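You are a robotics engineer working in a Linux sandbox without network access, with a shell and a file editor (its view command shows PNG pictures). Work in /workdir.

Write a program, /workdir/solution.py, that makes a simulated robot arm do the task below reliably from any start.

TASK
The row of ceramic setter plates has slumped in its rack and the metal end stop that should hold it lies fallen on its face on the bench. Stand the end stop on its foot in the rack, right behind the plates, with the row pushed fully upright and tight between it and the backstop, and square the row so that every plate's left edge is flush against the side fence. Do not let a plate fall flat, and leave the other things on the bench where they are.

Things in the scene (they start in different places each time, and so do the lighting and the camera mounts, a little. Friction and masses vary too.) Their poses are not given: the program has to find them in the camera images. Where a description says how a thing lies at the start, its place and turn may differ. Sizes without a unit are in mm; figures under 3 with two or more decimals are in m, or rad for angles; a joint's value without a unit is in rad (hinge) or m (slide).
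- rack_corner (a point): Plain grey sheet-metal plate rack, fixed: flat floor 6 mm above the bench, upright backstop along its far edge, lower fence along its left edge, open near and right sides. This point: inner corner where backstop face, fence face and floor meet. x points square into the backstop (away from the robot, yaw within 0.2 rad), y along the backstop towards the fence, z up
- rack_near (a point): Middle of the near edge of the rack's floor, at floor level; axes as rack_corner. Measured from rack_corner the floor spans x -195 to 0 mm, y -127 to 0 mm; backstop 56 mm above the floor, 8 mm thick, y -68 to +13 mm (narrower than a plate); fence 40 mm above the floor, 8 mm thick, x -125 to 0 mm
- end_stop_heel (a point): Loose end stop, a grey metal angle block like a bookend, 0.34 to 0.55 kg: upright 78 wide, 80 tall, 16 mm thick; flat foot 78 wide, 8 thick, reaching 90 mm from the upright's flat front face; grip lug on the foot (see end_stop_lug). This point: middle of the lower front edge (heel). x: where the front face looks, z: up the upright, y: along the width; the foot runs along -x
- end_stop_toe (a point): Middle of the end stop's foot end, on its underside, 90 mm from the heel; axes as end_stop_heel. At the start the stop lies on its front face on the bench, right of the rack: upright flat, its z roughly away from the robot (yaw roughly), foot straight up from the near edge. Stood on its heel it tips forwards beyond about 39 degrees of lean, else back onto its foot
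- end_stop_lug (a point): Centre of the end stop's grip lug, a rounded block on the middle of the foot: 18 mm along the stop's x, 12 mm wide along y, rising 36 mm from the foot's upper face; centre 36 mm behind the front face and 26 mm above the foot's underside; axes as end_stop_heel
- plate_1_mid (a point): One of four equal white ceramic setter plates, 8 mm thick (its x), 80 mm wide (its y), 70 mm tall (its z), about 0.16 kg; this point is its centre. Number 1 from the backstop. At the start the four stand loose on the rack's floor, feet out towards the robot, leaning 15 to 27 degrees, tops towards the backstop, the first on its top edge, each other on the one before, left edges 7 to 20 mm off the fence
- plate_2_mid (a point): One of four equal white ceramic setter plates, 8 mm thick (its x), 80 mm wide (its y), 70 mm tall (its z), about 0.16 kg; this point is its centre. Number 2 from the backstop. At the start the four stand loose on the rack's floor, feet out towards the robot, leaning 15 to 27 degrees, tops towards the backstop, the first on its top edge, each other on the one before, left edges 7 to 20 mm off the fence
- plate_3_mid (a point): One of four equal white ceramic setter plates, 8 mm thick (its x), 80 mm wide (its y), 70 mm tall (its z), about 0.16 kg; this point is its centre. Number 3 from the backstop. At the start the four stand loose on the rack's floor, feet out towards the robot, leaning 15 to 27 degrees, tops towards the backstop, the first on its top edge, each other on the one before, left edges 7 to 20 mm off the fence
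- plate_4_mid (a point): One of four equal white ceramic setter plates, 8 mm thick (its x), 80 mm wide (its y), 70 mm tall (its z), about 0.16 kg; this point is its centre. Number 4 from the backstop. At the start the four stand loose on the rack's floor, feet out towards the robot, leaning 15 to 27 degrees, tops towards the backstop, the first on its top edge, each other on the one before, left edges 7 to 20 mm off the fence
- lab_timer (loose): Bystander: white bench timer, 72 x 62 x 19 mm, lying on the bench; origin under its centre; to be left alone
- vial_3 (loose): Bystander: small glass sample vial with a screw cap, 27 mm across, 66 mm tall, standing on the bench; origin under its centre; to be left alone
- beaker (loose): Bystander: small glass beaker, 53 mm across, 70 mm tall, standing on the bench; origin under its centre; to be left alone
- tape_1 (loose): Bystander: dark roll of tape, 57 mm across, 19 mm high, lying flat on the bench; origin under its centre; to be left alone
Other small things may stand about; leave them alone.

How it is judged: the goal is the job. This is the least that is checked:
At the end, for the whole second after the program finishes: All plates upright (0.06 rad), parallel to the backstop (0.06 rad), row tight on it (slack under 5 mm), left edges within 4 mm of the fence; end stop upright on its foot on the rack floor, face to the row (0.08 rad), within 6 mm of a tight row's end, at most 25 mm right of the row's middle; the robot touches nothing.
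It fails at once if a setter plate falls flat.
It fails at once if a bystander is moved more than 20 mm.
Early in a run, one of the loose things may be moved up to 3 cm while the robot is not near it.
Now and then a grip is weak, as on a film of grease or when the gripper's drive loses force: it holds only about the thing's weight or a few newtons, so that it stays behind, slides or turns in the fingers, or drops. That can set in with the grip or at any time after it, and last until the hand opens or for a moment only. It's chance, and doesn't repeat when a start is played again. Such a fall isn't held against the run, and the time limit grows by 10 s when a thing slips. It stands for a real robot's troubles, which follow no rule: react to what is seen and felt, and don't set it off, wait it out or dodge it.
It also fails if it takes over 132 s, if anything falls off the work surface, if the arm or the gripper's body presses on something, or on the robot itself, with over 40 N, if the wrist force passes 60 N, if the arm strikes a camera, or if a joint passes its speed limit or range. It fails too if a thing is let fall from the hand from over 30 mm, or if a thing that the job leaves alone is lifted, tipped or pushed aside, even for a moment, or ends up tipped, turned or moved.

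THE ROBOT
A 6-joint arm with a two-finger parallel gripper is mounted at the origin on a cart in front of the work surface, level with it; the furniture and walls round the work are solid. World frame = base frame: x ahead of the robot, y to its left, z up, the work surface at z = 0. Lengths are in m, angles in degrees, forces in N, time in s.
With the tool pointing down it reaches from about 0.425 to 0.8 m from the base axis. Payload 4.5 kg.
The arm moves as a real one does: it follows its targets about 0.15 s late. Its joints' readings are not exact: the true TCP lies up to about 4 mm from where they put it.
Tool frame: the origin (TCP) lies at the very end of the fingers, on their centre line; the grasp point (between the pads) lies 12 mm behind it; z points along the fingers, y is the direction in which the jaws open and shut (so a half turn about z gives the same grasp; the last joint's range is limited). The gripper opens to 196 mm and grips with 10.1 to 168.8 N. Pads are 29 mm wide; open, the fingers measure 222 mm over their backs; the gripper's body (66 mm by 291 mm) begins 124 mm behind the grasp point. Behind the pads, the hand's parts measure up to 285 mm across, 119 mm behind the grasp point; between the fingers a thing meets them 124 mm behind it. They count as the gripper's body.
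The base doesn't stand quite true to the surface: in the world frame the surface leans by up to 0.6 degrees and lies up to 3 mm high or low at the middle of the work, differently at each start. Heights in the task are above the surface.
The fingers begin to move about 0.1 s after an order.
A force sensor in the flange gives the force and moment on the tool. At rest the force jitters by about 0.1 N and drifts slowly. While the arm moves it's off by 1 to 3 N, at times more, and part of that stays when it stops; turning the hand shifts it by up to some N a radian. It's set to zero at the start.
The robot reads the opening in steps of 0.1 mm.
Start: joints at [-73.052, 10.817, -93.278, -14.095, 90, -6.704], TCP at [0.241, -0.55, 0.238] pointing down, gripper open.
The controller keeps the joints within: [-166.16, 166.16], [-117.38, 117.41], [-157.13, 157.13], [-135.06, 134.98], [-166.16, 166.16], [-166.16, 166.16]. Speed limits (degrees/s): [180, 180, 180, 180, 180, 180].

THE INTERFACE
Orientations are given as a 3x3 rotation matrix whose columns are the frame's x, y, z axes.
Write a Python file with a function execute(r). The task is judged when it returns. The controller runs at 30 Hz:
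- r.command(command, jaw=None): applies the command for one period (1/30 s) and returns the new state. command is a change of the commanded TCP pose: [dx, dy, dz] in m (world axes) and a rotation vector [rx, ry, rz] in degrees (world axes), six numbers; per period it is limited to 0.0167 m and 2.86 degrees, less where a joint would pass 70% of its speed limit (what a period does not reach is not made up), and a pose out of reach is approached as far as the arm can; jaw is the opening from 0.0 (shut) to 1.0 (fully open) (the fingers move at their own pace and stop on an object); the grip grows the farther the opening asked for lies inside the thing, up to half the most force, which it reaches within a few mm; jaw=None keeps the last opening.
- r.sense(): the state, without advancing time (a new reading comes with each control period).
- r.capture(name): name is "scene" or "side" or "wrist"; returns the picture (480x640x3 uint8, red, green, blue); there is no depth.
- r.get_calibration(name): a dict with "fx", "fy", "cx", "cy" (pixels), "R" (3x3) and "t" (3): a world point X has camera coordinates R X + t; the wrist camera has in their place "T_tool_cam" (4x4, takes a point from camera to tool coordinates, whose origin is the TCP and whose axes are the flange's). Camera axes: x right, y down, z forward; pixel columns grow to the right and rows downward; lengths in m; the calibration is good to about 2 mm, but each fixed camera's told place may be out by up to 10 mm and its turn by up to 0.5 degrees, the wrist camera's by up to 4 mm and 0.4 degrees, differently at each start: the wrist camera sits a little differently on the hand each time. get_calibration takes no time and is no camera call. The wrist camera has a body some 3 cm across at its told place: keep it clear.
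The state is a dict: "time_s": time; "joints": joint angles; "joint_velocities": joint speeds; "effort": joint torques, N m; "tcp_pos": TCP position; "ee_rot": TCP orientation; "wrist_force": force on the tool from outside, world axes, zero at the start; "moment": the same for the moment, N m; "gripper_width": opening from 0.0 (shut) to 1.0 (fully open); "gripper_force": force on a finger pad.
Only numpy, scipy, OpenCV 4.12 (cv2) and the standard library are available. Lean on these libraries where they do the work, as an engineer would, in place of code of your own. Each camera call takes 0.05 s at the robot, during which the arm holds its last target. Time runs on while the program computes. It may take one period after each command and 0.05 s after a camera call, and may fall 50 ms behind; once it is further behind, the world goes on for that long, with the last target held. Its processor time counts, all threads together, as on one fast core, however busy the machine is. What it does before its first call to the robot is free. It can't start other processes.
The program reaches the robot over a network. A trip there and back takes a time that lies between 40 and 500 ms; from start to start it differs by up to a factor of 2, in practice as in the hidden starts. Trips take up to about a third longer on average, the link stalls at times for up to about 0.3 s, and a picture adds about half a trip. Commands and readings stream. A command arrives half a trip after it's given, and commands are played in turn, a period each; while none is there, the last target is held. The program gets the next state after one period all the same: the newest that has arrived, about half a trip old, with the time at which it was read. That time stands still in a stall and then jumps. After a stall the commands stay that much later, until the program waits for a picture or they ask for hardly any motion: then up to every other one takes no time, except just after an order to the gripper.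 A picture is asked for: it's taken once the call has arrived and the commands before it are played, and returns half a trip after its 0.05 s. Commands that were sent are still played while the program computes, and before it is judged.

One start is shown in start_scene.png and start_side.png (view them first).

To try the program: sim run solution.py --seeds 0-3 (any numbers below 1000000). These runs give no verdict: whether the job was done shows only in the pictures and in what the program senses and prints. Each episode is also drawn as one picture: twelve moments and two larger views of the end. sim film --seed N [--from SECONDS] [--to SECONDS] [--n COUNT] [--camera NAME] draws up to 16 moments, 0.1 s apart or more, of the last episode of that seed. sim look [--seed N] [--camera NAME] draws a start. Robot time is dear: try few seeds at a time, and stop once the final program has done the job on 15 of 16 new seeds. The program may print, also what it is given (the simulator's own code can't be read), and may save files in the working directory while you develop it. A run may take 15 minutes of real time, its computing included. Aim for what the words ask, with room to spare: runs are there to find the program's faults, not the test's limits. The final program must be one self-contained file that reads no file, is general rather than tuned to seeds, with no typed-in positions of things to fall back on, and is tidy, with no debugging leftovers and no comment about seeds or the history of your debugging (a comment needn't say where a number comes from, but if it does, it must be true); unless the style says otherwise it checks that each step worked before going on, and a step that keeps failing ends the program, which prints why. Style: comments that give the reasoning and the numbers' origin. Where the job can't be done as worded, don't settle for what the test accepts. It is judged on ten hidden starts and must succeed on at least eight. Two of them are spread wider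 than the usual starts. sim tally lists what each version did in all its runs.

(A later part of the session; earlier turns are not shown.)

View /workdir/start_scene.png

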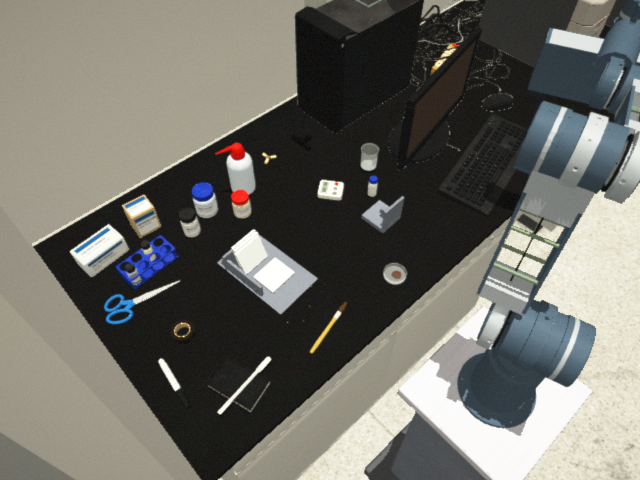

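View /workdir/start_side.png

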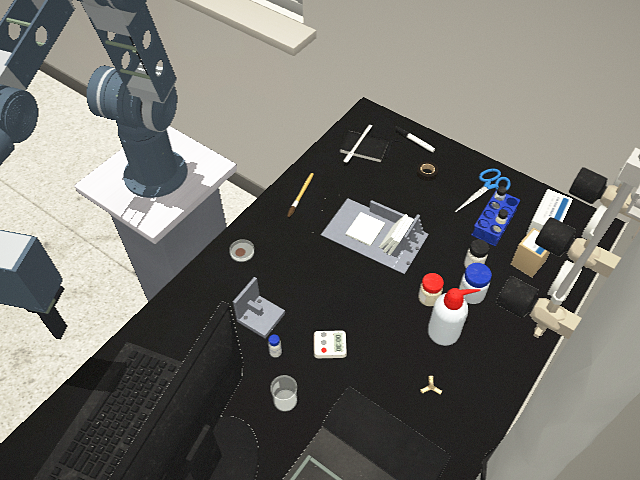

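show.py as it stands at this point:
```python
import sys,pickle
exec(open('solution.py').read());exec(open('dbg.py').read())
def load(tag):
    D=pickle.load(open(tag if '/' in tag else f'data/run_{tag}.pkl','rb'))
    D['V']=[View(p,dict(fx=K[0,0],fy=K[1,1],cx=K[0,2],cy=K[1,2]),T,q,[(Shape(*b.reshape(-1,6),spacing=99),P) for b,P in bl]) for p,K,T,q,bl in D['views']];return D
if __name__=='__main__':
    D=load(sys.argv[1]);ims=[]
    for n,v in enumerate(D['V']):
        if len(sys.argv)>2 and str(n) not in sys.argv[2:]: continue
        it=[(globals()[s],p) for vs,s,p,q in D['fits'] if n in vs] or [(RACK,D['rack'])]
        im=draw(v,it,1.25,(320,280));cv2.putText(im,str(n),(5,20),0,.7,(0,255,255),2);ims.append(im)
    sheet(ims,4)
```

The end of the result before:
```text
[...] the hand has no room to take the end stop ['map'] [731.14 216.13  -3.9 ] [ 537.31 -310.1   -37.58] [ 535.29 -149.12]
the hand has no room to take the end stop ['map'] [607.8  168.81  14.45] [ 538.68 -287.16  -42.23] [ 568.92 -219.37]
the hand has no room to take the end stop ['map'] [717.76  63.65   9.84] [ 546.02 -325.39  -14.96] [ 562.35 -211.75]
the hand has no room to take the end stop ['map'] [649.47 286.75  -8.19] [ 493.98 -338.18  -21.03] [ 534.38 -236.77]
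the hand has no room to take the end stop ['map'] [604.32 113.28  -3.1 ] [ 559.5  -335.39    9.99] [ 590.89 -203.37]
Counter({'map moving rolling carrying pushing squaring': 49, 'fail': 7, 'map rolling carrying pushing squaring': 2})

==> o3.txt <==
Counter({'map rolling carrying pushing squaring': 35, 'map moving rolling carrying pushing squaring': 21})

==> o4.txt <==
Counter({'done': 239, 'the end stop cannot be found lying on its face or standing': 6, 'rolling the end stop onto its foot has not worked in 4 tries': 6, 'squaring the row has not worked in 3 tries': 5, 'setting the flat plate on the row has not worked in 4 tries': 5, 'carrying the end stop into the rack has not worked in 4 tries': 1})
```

```bash
cd /workdir && sim run dev.py --seeds 5008 2>&1 | tail -50; f=$(sim film --seed 5008 --from 12.5 --to 27 --n 12 --camera wrist | sed 's/picture: //'); cp $f z.png; sim tally | tail -2
```

View /workdir/z.png

```text
seed 5008: ran (73.11 s, 2.17 s of it while the program computed)
  peaks (forces smoothed over 0.04 s; joint_speed as a share of its limit): {'wrist_N': 22.78, 'joint_speed': 0.55}
  printed:
       0.0 locate [0] RACK [696.4  68.4   5.4   3.7   0.   -0.1] 0.88
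       0.0 locate [0] STOP [ 505.1 -307.7   -0.7  -14.6    0.    89.9] 0.89
       8.0 locate [1] RACK ('rel', array([  4.5, -16.3,  -0.2,  -0.2,  -0.3,  -0. ])) 1.0
       8.0 locate [2] RACK ('rel', array([  3.8, -16.7,  -0.5,  -0.2,  -0.2,  -0.1])) 1.0
       8.0 locate [3] RACK ('rel', array([  3.5, -16.1,  -0. ,  -0.1,  -0.3,  -0.3])) 0.99
       8.0 bundle [  4.1  -16.69  -0.44  -0.56  -0.13  -0.29   0.4   -1.57  -0.27  -0.23  -0.05   0.18] 0.96
       8.0 locate [1, 2] PLATE ('rel', array([-133.7,  -40.4,    8.1,   -0. ,   -0. ,   90. ])) 0.39
       8.0 locate [1, 2] PLATE ('rel', array([-63. , -54.6,   3.6,  -0.2,   0. ,  26.2])) 0.99
       11.9 locate [5] STOP [ 519.7 -342.6   -1.1  -14.6   -0.1   89.7] 0.99
    [ 11.9 s] moving the end stop to a roomier place
       16.4 refine [6] STOP [ 1.1  0.6 -0.7  0.2 -0.5  0.8] 0.99 grip 41 77.3 [ 2.2  3.6 -3.5]
       16.4 refine [6] STOP [ 1.3  0.3 -0.6 -0.7 -0.6  0.9] 0.99 grip 41 77.3 [ 2.2  3.6 -3.5]
       18.5 refine [7] STOP [-0.3  0.1 -0.2 -0.1 -0.4  0.7] 1.0 grip 41 77.3 [ 2.   3.2 -3.5]
       18.5 refine [7] STOP [-1.1 -0.1 -0.6 -0.6 -0.5  0.9] 1.0 grip 41 77.3 [ 2.   3.2 -3.5]
       19.0    22.3 press [-0. -0. -1.] True moved 5.2 of 12.0 tcp [-265.7 -253.6   61.8]
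       25.5 locate [8] STOP [ 449.3 -217.    -1.2   -9.4   -0.    89.9] 1.0
    [ 25.5 s] rolling the end stop onto its foot
       29.5 refine [9] STOP [ 1.7  0.5 -0.4  0.1  0.1  0.4] 0.99 grip 57 11.7 [ 0.2  4.  -5.8]
       29.5 refine [9] STOP [ 1.2  0.6 -0.5  0.2  0.1  1. ] 0.99 grip 57 11.7 [ 0.2  4.  -5.8]
       33.1 refine [10] STOP [ 0.   0.1 -0.6 -0.   0.  -0.3] 0.87 grip 57 11.7 [-1.6  6.9  0.8]
       33.1 refine [10] STOP [ 1.2 -0.  -0.  -0.5  0.  -1.7] 0.9 grip 57 11.7 [-1.6  6.9  0.8]
       33.6    37.3 press [-0. -0. -1.] True moved 6.6 of 12.0 tcp [-276.4 -173.8   22.9]
       41.9 locate [11] STOP [ 451.9 -121.7   -1.2   51.7   -0.2   -0.2] 1.0
    [ 41.9 s] carrying the end stop into the rack
       47.0 refine [12] STOP [ 0.   0.5 -3.3 -0.  -0.3  0.3] 0.95 grip 56 11.7 [-1.3  6.2 -4.4]
       47.0 refine [12] STOP [-0.   0.3 -3.2 -0.1 -0.4  0.3] 0.95 grip 56 11.7 [-1.3  6.2 -4.4]
       49.6 refine [13] STOP [-0.5 -0.6 -2.4 -0.2 -0.2  0.2] 0.89 grip 56 11.7 [ 0.   4.2 -4.5]
       49.6 refine [13] STOP [-0.3 -0.5 -0.7 -0.1 -0.8  0.3] 0.85 grip 56 11.7 [ 0.   4.2 -4.5]
       50.1    52.8 press [-0. -0. -1.] True moved 4.3 of 12.0 tcp [-106.2  -43.    22.4]
    [ 53.2 s] pushing the row tight
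       53.2    57.8 press [1.  0.1 0. ] True moved 38.7 of 47.1 tcp [-67.5 -43.   23.4]
       61.6 refine [14] RACK [-0.  -0.4 -0.1 -0.1  0.   0. ] 0.94 grip 0 120.0 [0.5 5.9 0.6]
       61.6 locate [14] STOP ('rel', array([-31.3, -43.2,  -2.7,   0.1,   0.3,   0.3])) 0.9
    [ 61.6 s] slack -0.8 mm, stop askew 0.4 degrees, gaps to the fence [15.5  8.8 17.5 14.8] mm
    [ 61.6 s] squaring the row
       63.7    68.6 press [-0.1  1.  -0. ] True moved 25.7 of 31.0 tcp [-13.5 -93.3  16. ]
       71.5 refine [15] RACK [-0.1 -0.1 -0.1 -0.1  0.   0. ] 0.91 grip 0 120.0 [0.6 6.1 0.3]
       71.5 locate [15] STOP ('rel', array([-31.3, -43. ,  -2.8,  -0. ,   0.3,   0.3])) 0.92
    [ 71.5 s] slack -0.9 mm, stop askew 0.4 degrees, gaps to the fence [0. 0. 0. 0.] mm
    [ 71.5 s] done: the row is upright, tight and against the fence
       press peaks [13, 17, 12, 20, 11] tag 701_52
seed 5008 drawn, picture: /workdir/pics/film_68_5008.png
1 run
version 21, dev.py: 1 runs, on seeds 5008; peak wrist force 23 N, highest fall 0 mm, largest shift of a thing to be left alone 0 mm
The program as it stands hasn't run.
```

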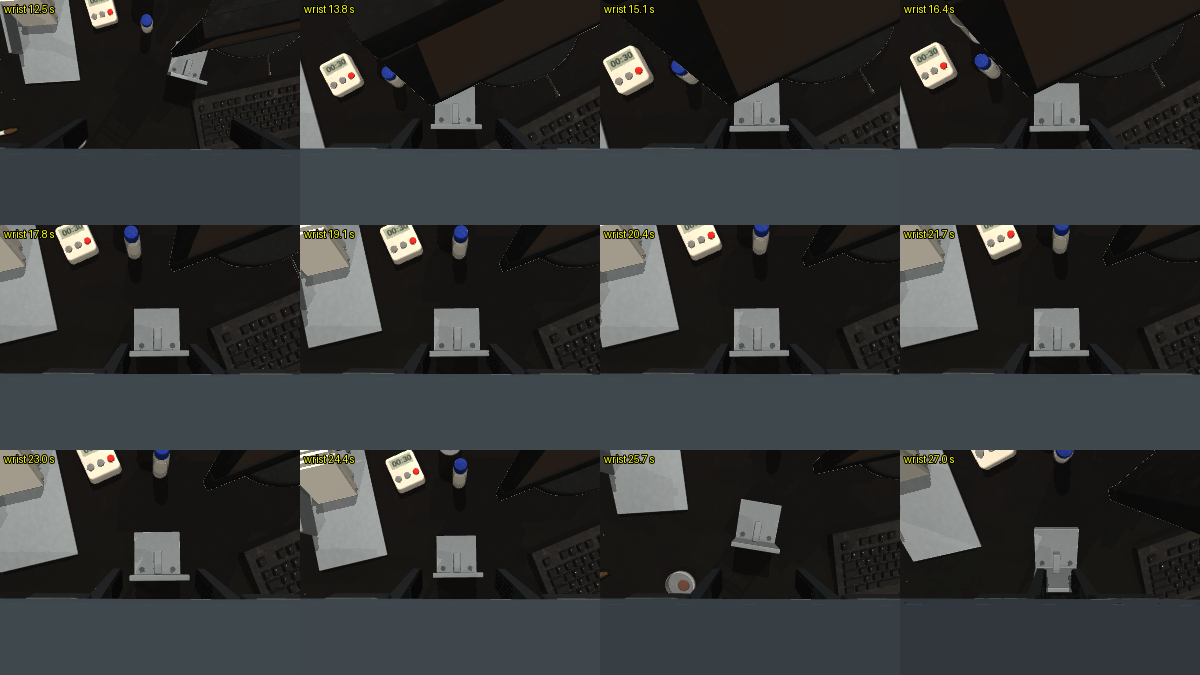

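```bash
cd /workdir && diff solution_v1.py solution.py | grep '^>' | cut -c3-; grep -n -i "seed\|debug\|todo\|pickle\|open(" solution.py; python - <<'EOF'
import ast,collections
t=ast.parse(open('solution.py').read())
use=collections.Counter(n.id for n in ast.walk(t) if isinstance(n,ast.Name) and isinstance(n.ctx,ast.Load))+collections.Counter(n.attr for n in ast.walk(t) if isinstance(n,ast.Attribute) and isinstance(n.ctx,ast.Load))
d=[n.name for n in ast.walk(t) if isinstance(n,(ast.FunctionDef,ast.ClassDef))]+[n.id for n in ast.walk(t) if isinstance(n,ast.Name) and isinstance(n.ctx,ast.Store)]+[a.asname or a.name for n in ast.walk(t) if isinstance(n,(ast.Import,ast.ImportFrom)) for a in n.names]
print('unused:',{x for x in d if not use[x]})
EOF
md5sum solution.py
```

```text
import copy
        return ((enter < leave) & (leave > 0) & (enter < 1)).any(axis=1)
def fit(targets, model, sigmas, reaches, guess=0.0):
    x = guess / sigmas
def calibrate(views, rough, told):
    """The rack's pose and the wrist camera's true mount, from wrist pictures of the rack."""
    hands, row = [forward(view.joints) for view in views], [(SLUMPED_ROW, rough)]
    sigmas = np.array([20, 20, 3, 0.4, 0.4, 2] + [2.5] * 3 + [0.25] * 3)  # from the stated tolerances

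    def model(x):
        rack, mount = rough @ twist(x[:6]), told @ twist(x[6:])
        return [(rack, hand @ mount) for hand in hands] + [(hand, hand @ mount) for hand in hands]

    # The scene camera's find has been seen 22 out, and a local fit from there can take the
    # fence for the floor's edge. So each picture is searched, and the fit starts from the finds.
    turned = [rough @ turn("z", yaw) for yaw in (-3, -1.5, 0, 1.5, 3)]
    finds = [locate([view], RACK, turned, (44, 44, 0), 4, [10, 10, 5, 0.3, 0.3, 2], row)[0] for view in views]
    corners = [view.project(apply(find, RACK.corners)) for view, find in zip(views, finds)]

    def misfit(x):
        pixels = [view.project(apply(rack, RACK.corners), camera) for view, (rack, camera) in zip(views, model(x))]
        return np.r_[np.subtract(pixels, corners).ravel(), x / sigmas]

    guess = least_squares(misfit, np.zeros(12), x_scale=sigmas, ftol=1e-3).x
    targets = [(view, RACK, [(SLUMPED_ROW, finds[0])]) for view in views]
    # The open pads are in the same pictures and fix the camera's height above the fingertips.
    for bare in map(copy.copy, views):
        bare.blockers = []
        targets.append((bare, PAD_GAP, ()))
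    x, quality = fit(targets, model, sigmas, (5, 3, 2, 2), guess)
    if quality < 0.7:
        raise Failure("the rack does not match the wrist pictures")
    return rough @ twist(x[:6]), told @ twist(x[6:])


# The monitor's boxes: its screen, which a lying stop fits under, its back, and two for its round stand.
MONITOR = (Shape((0, 30, -425, 0, 50, 306), (30, 65, -390, -35, 50, 306), (-40, 130, -335, -113, 0, 50),
                 (14, 130, -355, -95, 0, 50), spacing=100.0), shift(563, -302) @ turn("z", 10.5))
PLAY = 22.0  # the open jaws have 11 to spare on each side of the stop
FINGERS, WIDE_FINGERS = fingers(12 + PLAY), fingers(78 + PLAY)  # for its lug and for its whole width
def foot_pinches(room, stop, lifted):
    """Grasps on the lying stop's raised foot that have room, each with the width gripped."""
    def way(grasp):
        return [above(stop @ grasp), stop @ grasp, lifted @ grasp]

    def can_open_wide(tool):
        return min(monitor_gap(WIDE_FINGERS, tool), *room.clearance(apply(tool, WIDE_FINGERS.points), 3)) > 2

    # Pinching its faces turns the hand's long body by 90 degrees and lets it lean away from the
    # monitor. The tips stay 17 above the lug; the second place is further from the monitor.
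    faces = (shift(-62, y, 4) @ inv(ON_FACE) @ hand_at(0, 0, 0, flip, lean) for y, lean, flip
             in itertools.product((0, 18), (0, 15, -15, 30, -30, 45, -45, 55, -55), (90, -90)))
    # Right in front of the screen the body must lie along it, so the foot is taken by its
    # edges. Gripping only their top 20 lets the camera reach over the screen.
    edges = (shift(-70, 0, 4) @ inv(ON_FACE) @ hand_at(0, 0, 0, 0, lean) for lean in (0, 8, 12, 16, 20))
    return [*itertools.islice(((grasp, 8) for grasp in faces if room.allows(way(grasp))), 4),
            *((grasp, 78) for grasp in edges if room.allows(way(grasp)) and all(map(can_open_wide, way(grasp))))]

def plan_shift(room, stop, high):
    """Grasp, its width, lift and route that bring the lying stop to where the roll has room."""
    pinches = foot_pinches(room, stop, lift[-1])
        pinch = next(((grasp, width) for grasp, width in pinches
                      if room.fits(goal @ grasp) and room.fits(above(goal @ grasp))), None)
        if pinch and monitor_gap(HAND_BODY, goal @ lug_grasp(8)) > 15:
            route = room.route(lift[-1], goal, pinch[0], high)
                return *pinch, lift, route
        self.open_jaws = None  # the opening that clears the stop in that grasp
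        self.rack, self.mount = calibrate(views, rough, self.mount)
        arm.opening = self.open_jaws = width + PLAY
        # A free fit can tilt the model until two near edges share one in the picture, so it
        # is believed only if it does clearly better than a fit that may hardly turn.
        stiff, free = (refine([view], shape, expected, [3] * 3 + [spin] * 3, reaches, [(RACK, self.rack), MONITOR])
                       for spin, reaches in ((0.5, (5, 3, 2)), (2, (8, 4, 2))))
        seen, quality = free if free[1] > stiff[1] + 0.05 else stiff
        # 2 degrees, or 6 degrees if the camera faces the upright, when its pitch hardly shows.
        face_on = shape is STOP and abs(self.grasp[2, 2]) < 0.7
        if quality < (0.5 if shape is PLATE else 0.7) or slid > 7 or turned > (10 if face_on else 4):
        arm.release(self.open_jaws)
                self.carry(arc[::-1] + ([face_down] if self.room.fits(above(face_down @ grasp)) else []))
    def shift_stop(self, grasp, width, lift, route):
        self.take(self.stop, grasp, width)
unused: {'_', '__init__', 'execute', 'score'}
0da086f03345dccbb8964d28622e2fe2  solution.py
```

```bash
cd /workdir && cat > batch.sh <<'EOF'
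sim run solution.py --seeds $1 2>&1 | tee -a final.log | grep -v "rolling the\|carrying the\|pushing the\|squaring the row$\|printed:\|drawn, pic" ; grep "giving up" final.log
EOF
rm -f final.log; sh batch.sh 6000-6003
```

```text
seed 6000: ran (75.98 s, 2.93 s of it while the program computed)
  peaks (forces smoothed over 0.04 s; joint_speed as a share of its limit): {'wrist_N': 39.62, 'joint_speed': 0.55}
    [ 41.7 s] trying again: the end stop did not touch down where it should
    [ 47.7 s] slack 19.1 mm, stop askew 0.6 degrees, gaps to the fence [15.8 19.8 18.2 17.5] mm
    [ 47.7 s] taking the end stop again to tighten the row
    [ 57.8 s] trying again: the row gave no resistance
    [ 62.5 s] trying again: the end stop is not where it was left
    [ 74.3 s] giving up: the end stop cannot be found lying on its face or standing
seed 6001: ran (60.63 s, 1.95 s of it while the program computed)
  peaks (forces smoothed over 0.04 s; joint_speed as a share of its limit): {'wrist_N': 21.75, 'joint_speed': 0.55}
    [ 50.4 s] slack -0.3 mm, stop askew 0.7 degrees, gaps to the fence [17.2 11.5  9.2 15.2] mm
    [ 59.0 s] slack -0.6 mm, stop askew 0.5 degrees, gaps to the fence [-0.2 -0.2 -0.2 -0.2] mm
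    [ 59.0 s] done: the row is upright, tight and against the fence
seed 6002: ran (63.02 s, 2.14 s of it while the program computed)
  peaks (forces smoothed over 0.04 s; joint_speed as a share of its limit): {'wrist_N': 26.57, 'joint_speed': 0.55}
    [ 51.8 s] slack -0.4 mm, stop askew 0.1 degrees, gaps to the fence [ 9.2 14.  13.5 10. ] mm
    [ 61.4 s] slack -0.3 mm, stop askew 0.3 degrees, gaps to the fence [ 0.  -0.2 -0.2 -0.2] mm
    [ 61.4 s] done: the row is upright, tight and against the fence
seed 6003: ran (83.54 s, 2.16 s of it while the program computed)
  peaks (forces smoothed over 0.04 s; joint_speed as a share of its limit): {'wrist_N': 23.16, 'joint_speed': 0.52}
    [ 14.0 s] moving the end stop to a roomier place
    [ 71.0 s] slack 0.3 mm, stop askew 0.8 degrees, gaps to the fence [18.  17.2  7.2 18. ] mm
    [ 81.9 s] slack 0.4 mm, stop askew 0.6 degrees, gaps to the fence [-0.5 -0.2 -0.2 -0.2] mm
    [ 81.9 s] done: the row is upright, tight and against the fence
4 run
    [ 74.3 s] giving up: the end stop cannot be found lying on its face or standing
```

```bash
cd /workdir && sed -n 1,16p final.log; f=$(sim film --seed 6000 --from 35 --to 62 --n 16 --camera wrist | sed 's/picture: //'); cp $f z.png; f=$(sim film --seed 6000 --from 40 --to 60 --n 4 --camera side | sed 's/picture: //'); cp $f z1.png; cp $(ls -t pics/film_*_6000.png | head -1) z2.png
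```

View /workdir/z.png

View /workdir/z2.png

```text
seed 6000: ran (75.98 s, 2.93 s of it while the program computed)
  peaks (forces smoothed over 0.04 s; joint_speed as a share of its limit): {'wrist_N': 39.62, 'joint_speed': 0.55}
  printed:
    [ 13.1 s] rolling the end stop onto its foot
    [ 29.2 s] carrying the end stop into the rack
    [ 41.7 s] trying again: the end stop did not touch down where it should
    [ 47.7 s] slack 19.1 mm, stop askew 0.6 degrees, gaps to the fence [15.8 19.8 18.2 17.5] mm
    [ 47.7 s] taking the end stop again to tighten the row
    [ 51.1 s] pushing the row tight
    [ 57.8 s] trying again: the row gave no resistance
    [ 62.5 s] trying again: the end stop is not where it was left
    [ 74.3 s] giving up: the end stop cannot be found lying on its face or standing
seed 6001: ran (60.63 s, 1.95 s of it while the program computed)
  peaks (forces smoothed over 0.04 s; joint_speed as a share of its limit): {'wrist_N': 21.75, 'joint_speed': 0.55}
  printed:
    [ 13.2 s] rolling the end stop onto its foot
```

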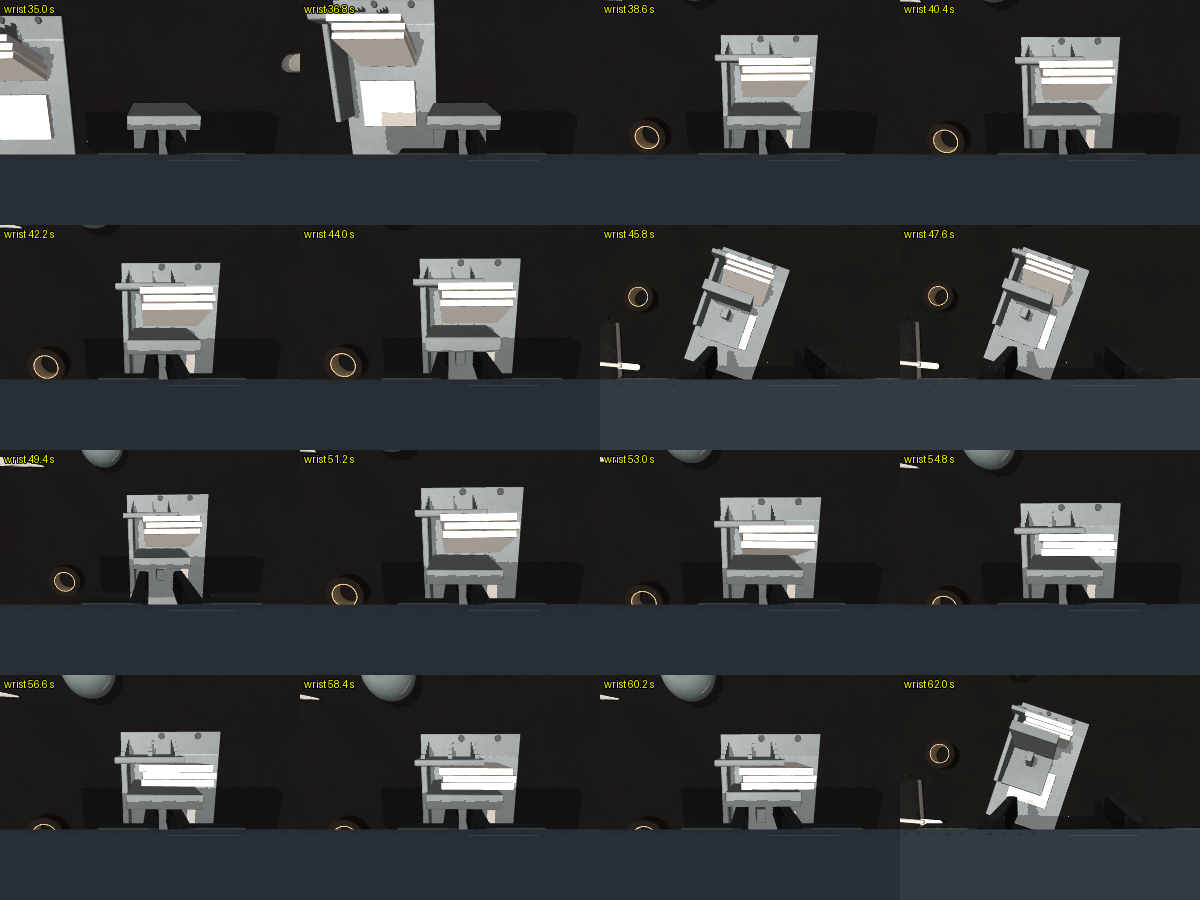

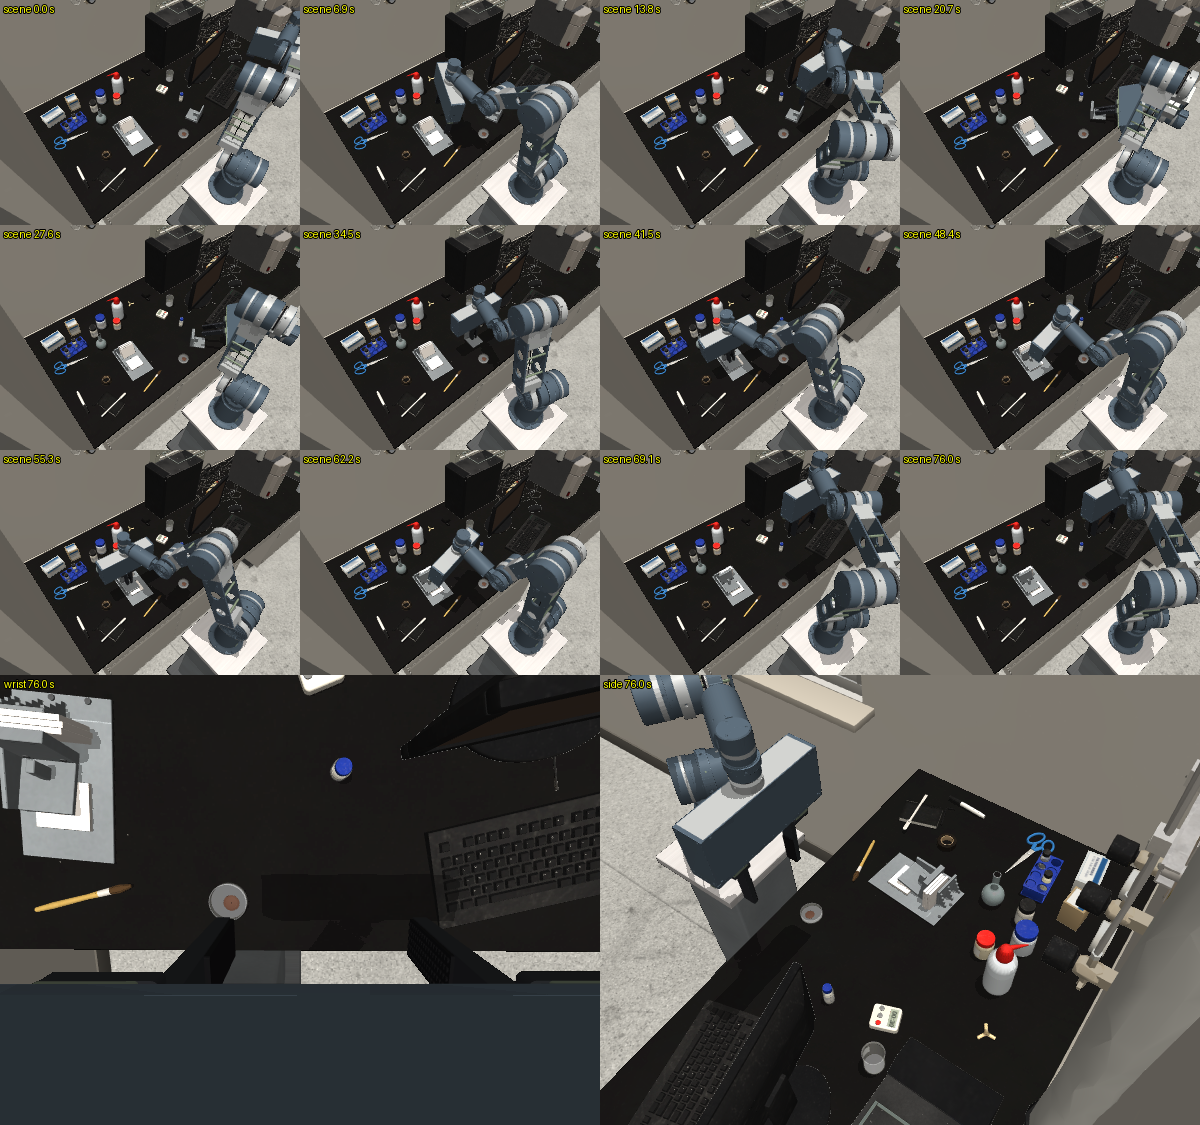

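```bash
cd /workdir && cp solution.py solution_v5.py; cp dev.py devshort.py && cat >> devshort.py <<'EOF'
def _sd(g,s,*a): raise Failure('stop')
_wrap(Job,'restore_plate',_sd)
EOF
sim run devshort.py --seeds 6000 2>&1 | tee o1.txt | tail -16; tag=$(grep -o "tag .*" o1.txt | cut -d' ' -f2); python - $tag <<'EOF'
from show import *
D=load(sys.argv[1]);p=[p for vs,s,p,q in D['fits'] if s=='PLATE'][0]
sheet([draw(D['V'][n],[(PLATE,p)],3.5,(180,180),apply(D['rack'],[-100,-55,0])) for n in (1,2,3)],3)
EOF
```

View /workdir/z.png

```text
seed 6000: ran (10.64 s, 1.12 s of it while the program computed)
  peaks (forces smoothed over 0.04 s; joint_speed as a share of its limit): {'wrist_N': 5.24, 'joint_speed': 0.54}
  printed:
       0.0 locate [0] RACK [629.7 215.5   6.1  -5.4  -0.1   0. ] 0.91
       0.0 locate [0] STOP [ 379.4 -223.7   -0.2   22.3   -0.1   89.9] 0.93
       8.6 locate [1] RACK ('rel', array([-6.6,  5.2, -2.3, -0.1,  0.1, -0.1])) 0.95
       8.6 locate [2] RACK ('rel', array([-2.6,  2.5, -3.3, -0.1,  0. ,  0. ])) 0.98
       8.6 locate [3] RACK ('rel', array([-7.7,  5.1, -1.9, -0.1, -0. , -0.3])) 0.99
       8.6 bundle [-2.85  6.62 -0.59 -0.06 -0.37 -0.39 -3.38 -4.61 -2.24 -0.11  0.19  0.3 ] 0.96
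       8.6 locate [1, 2] PLATE ('rel', array([-120.7,  -55.9,    7.8,    0. ,   -0. ,   90. ])) 0.54
       8.6 locate [1, 2] PLATE ('rel', array([-49.9, -57.6,   1.9,  -0.1,   0.3,  17.2])) 0.73
    [  8.6 s] giving up: stop
       press peaks [] tag 627_222
seed 6000 drawn, picture: /workdir/pics/film_73_6000.png
1 run
```

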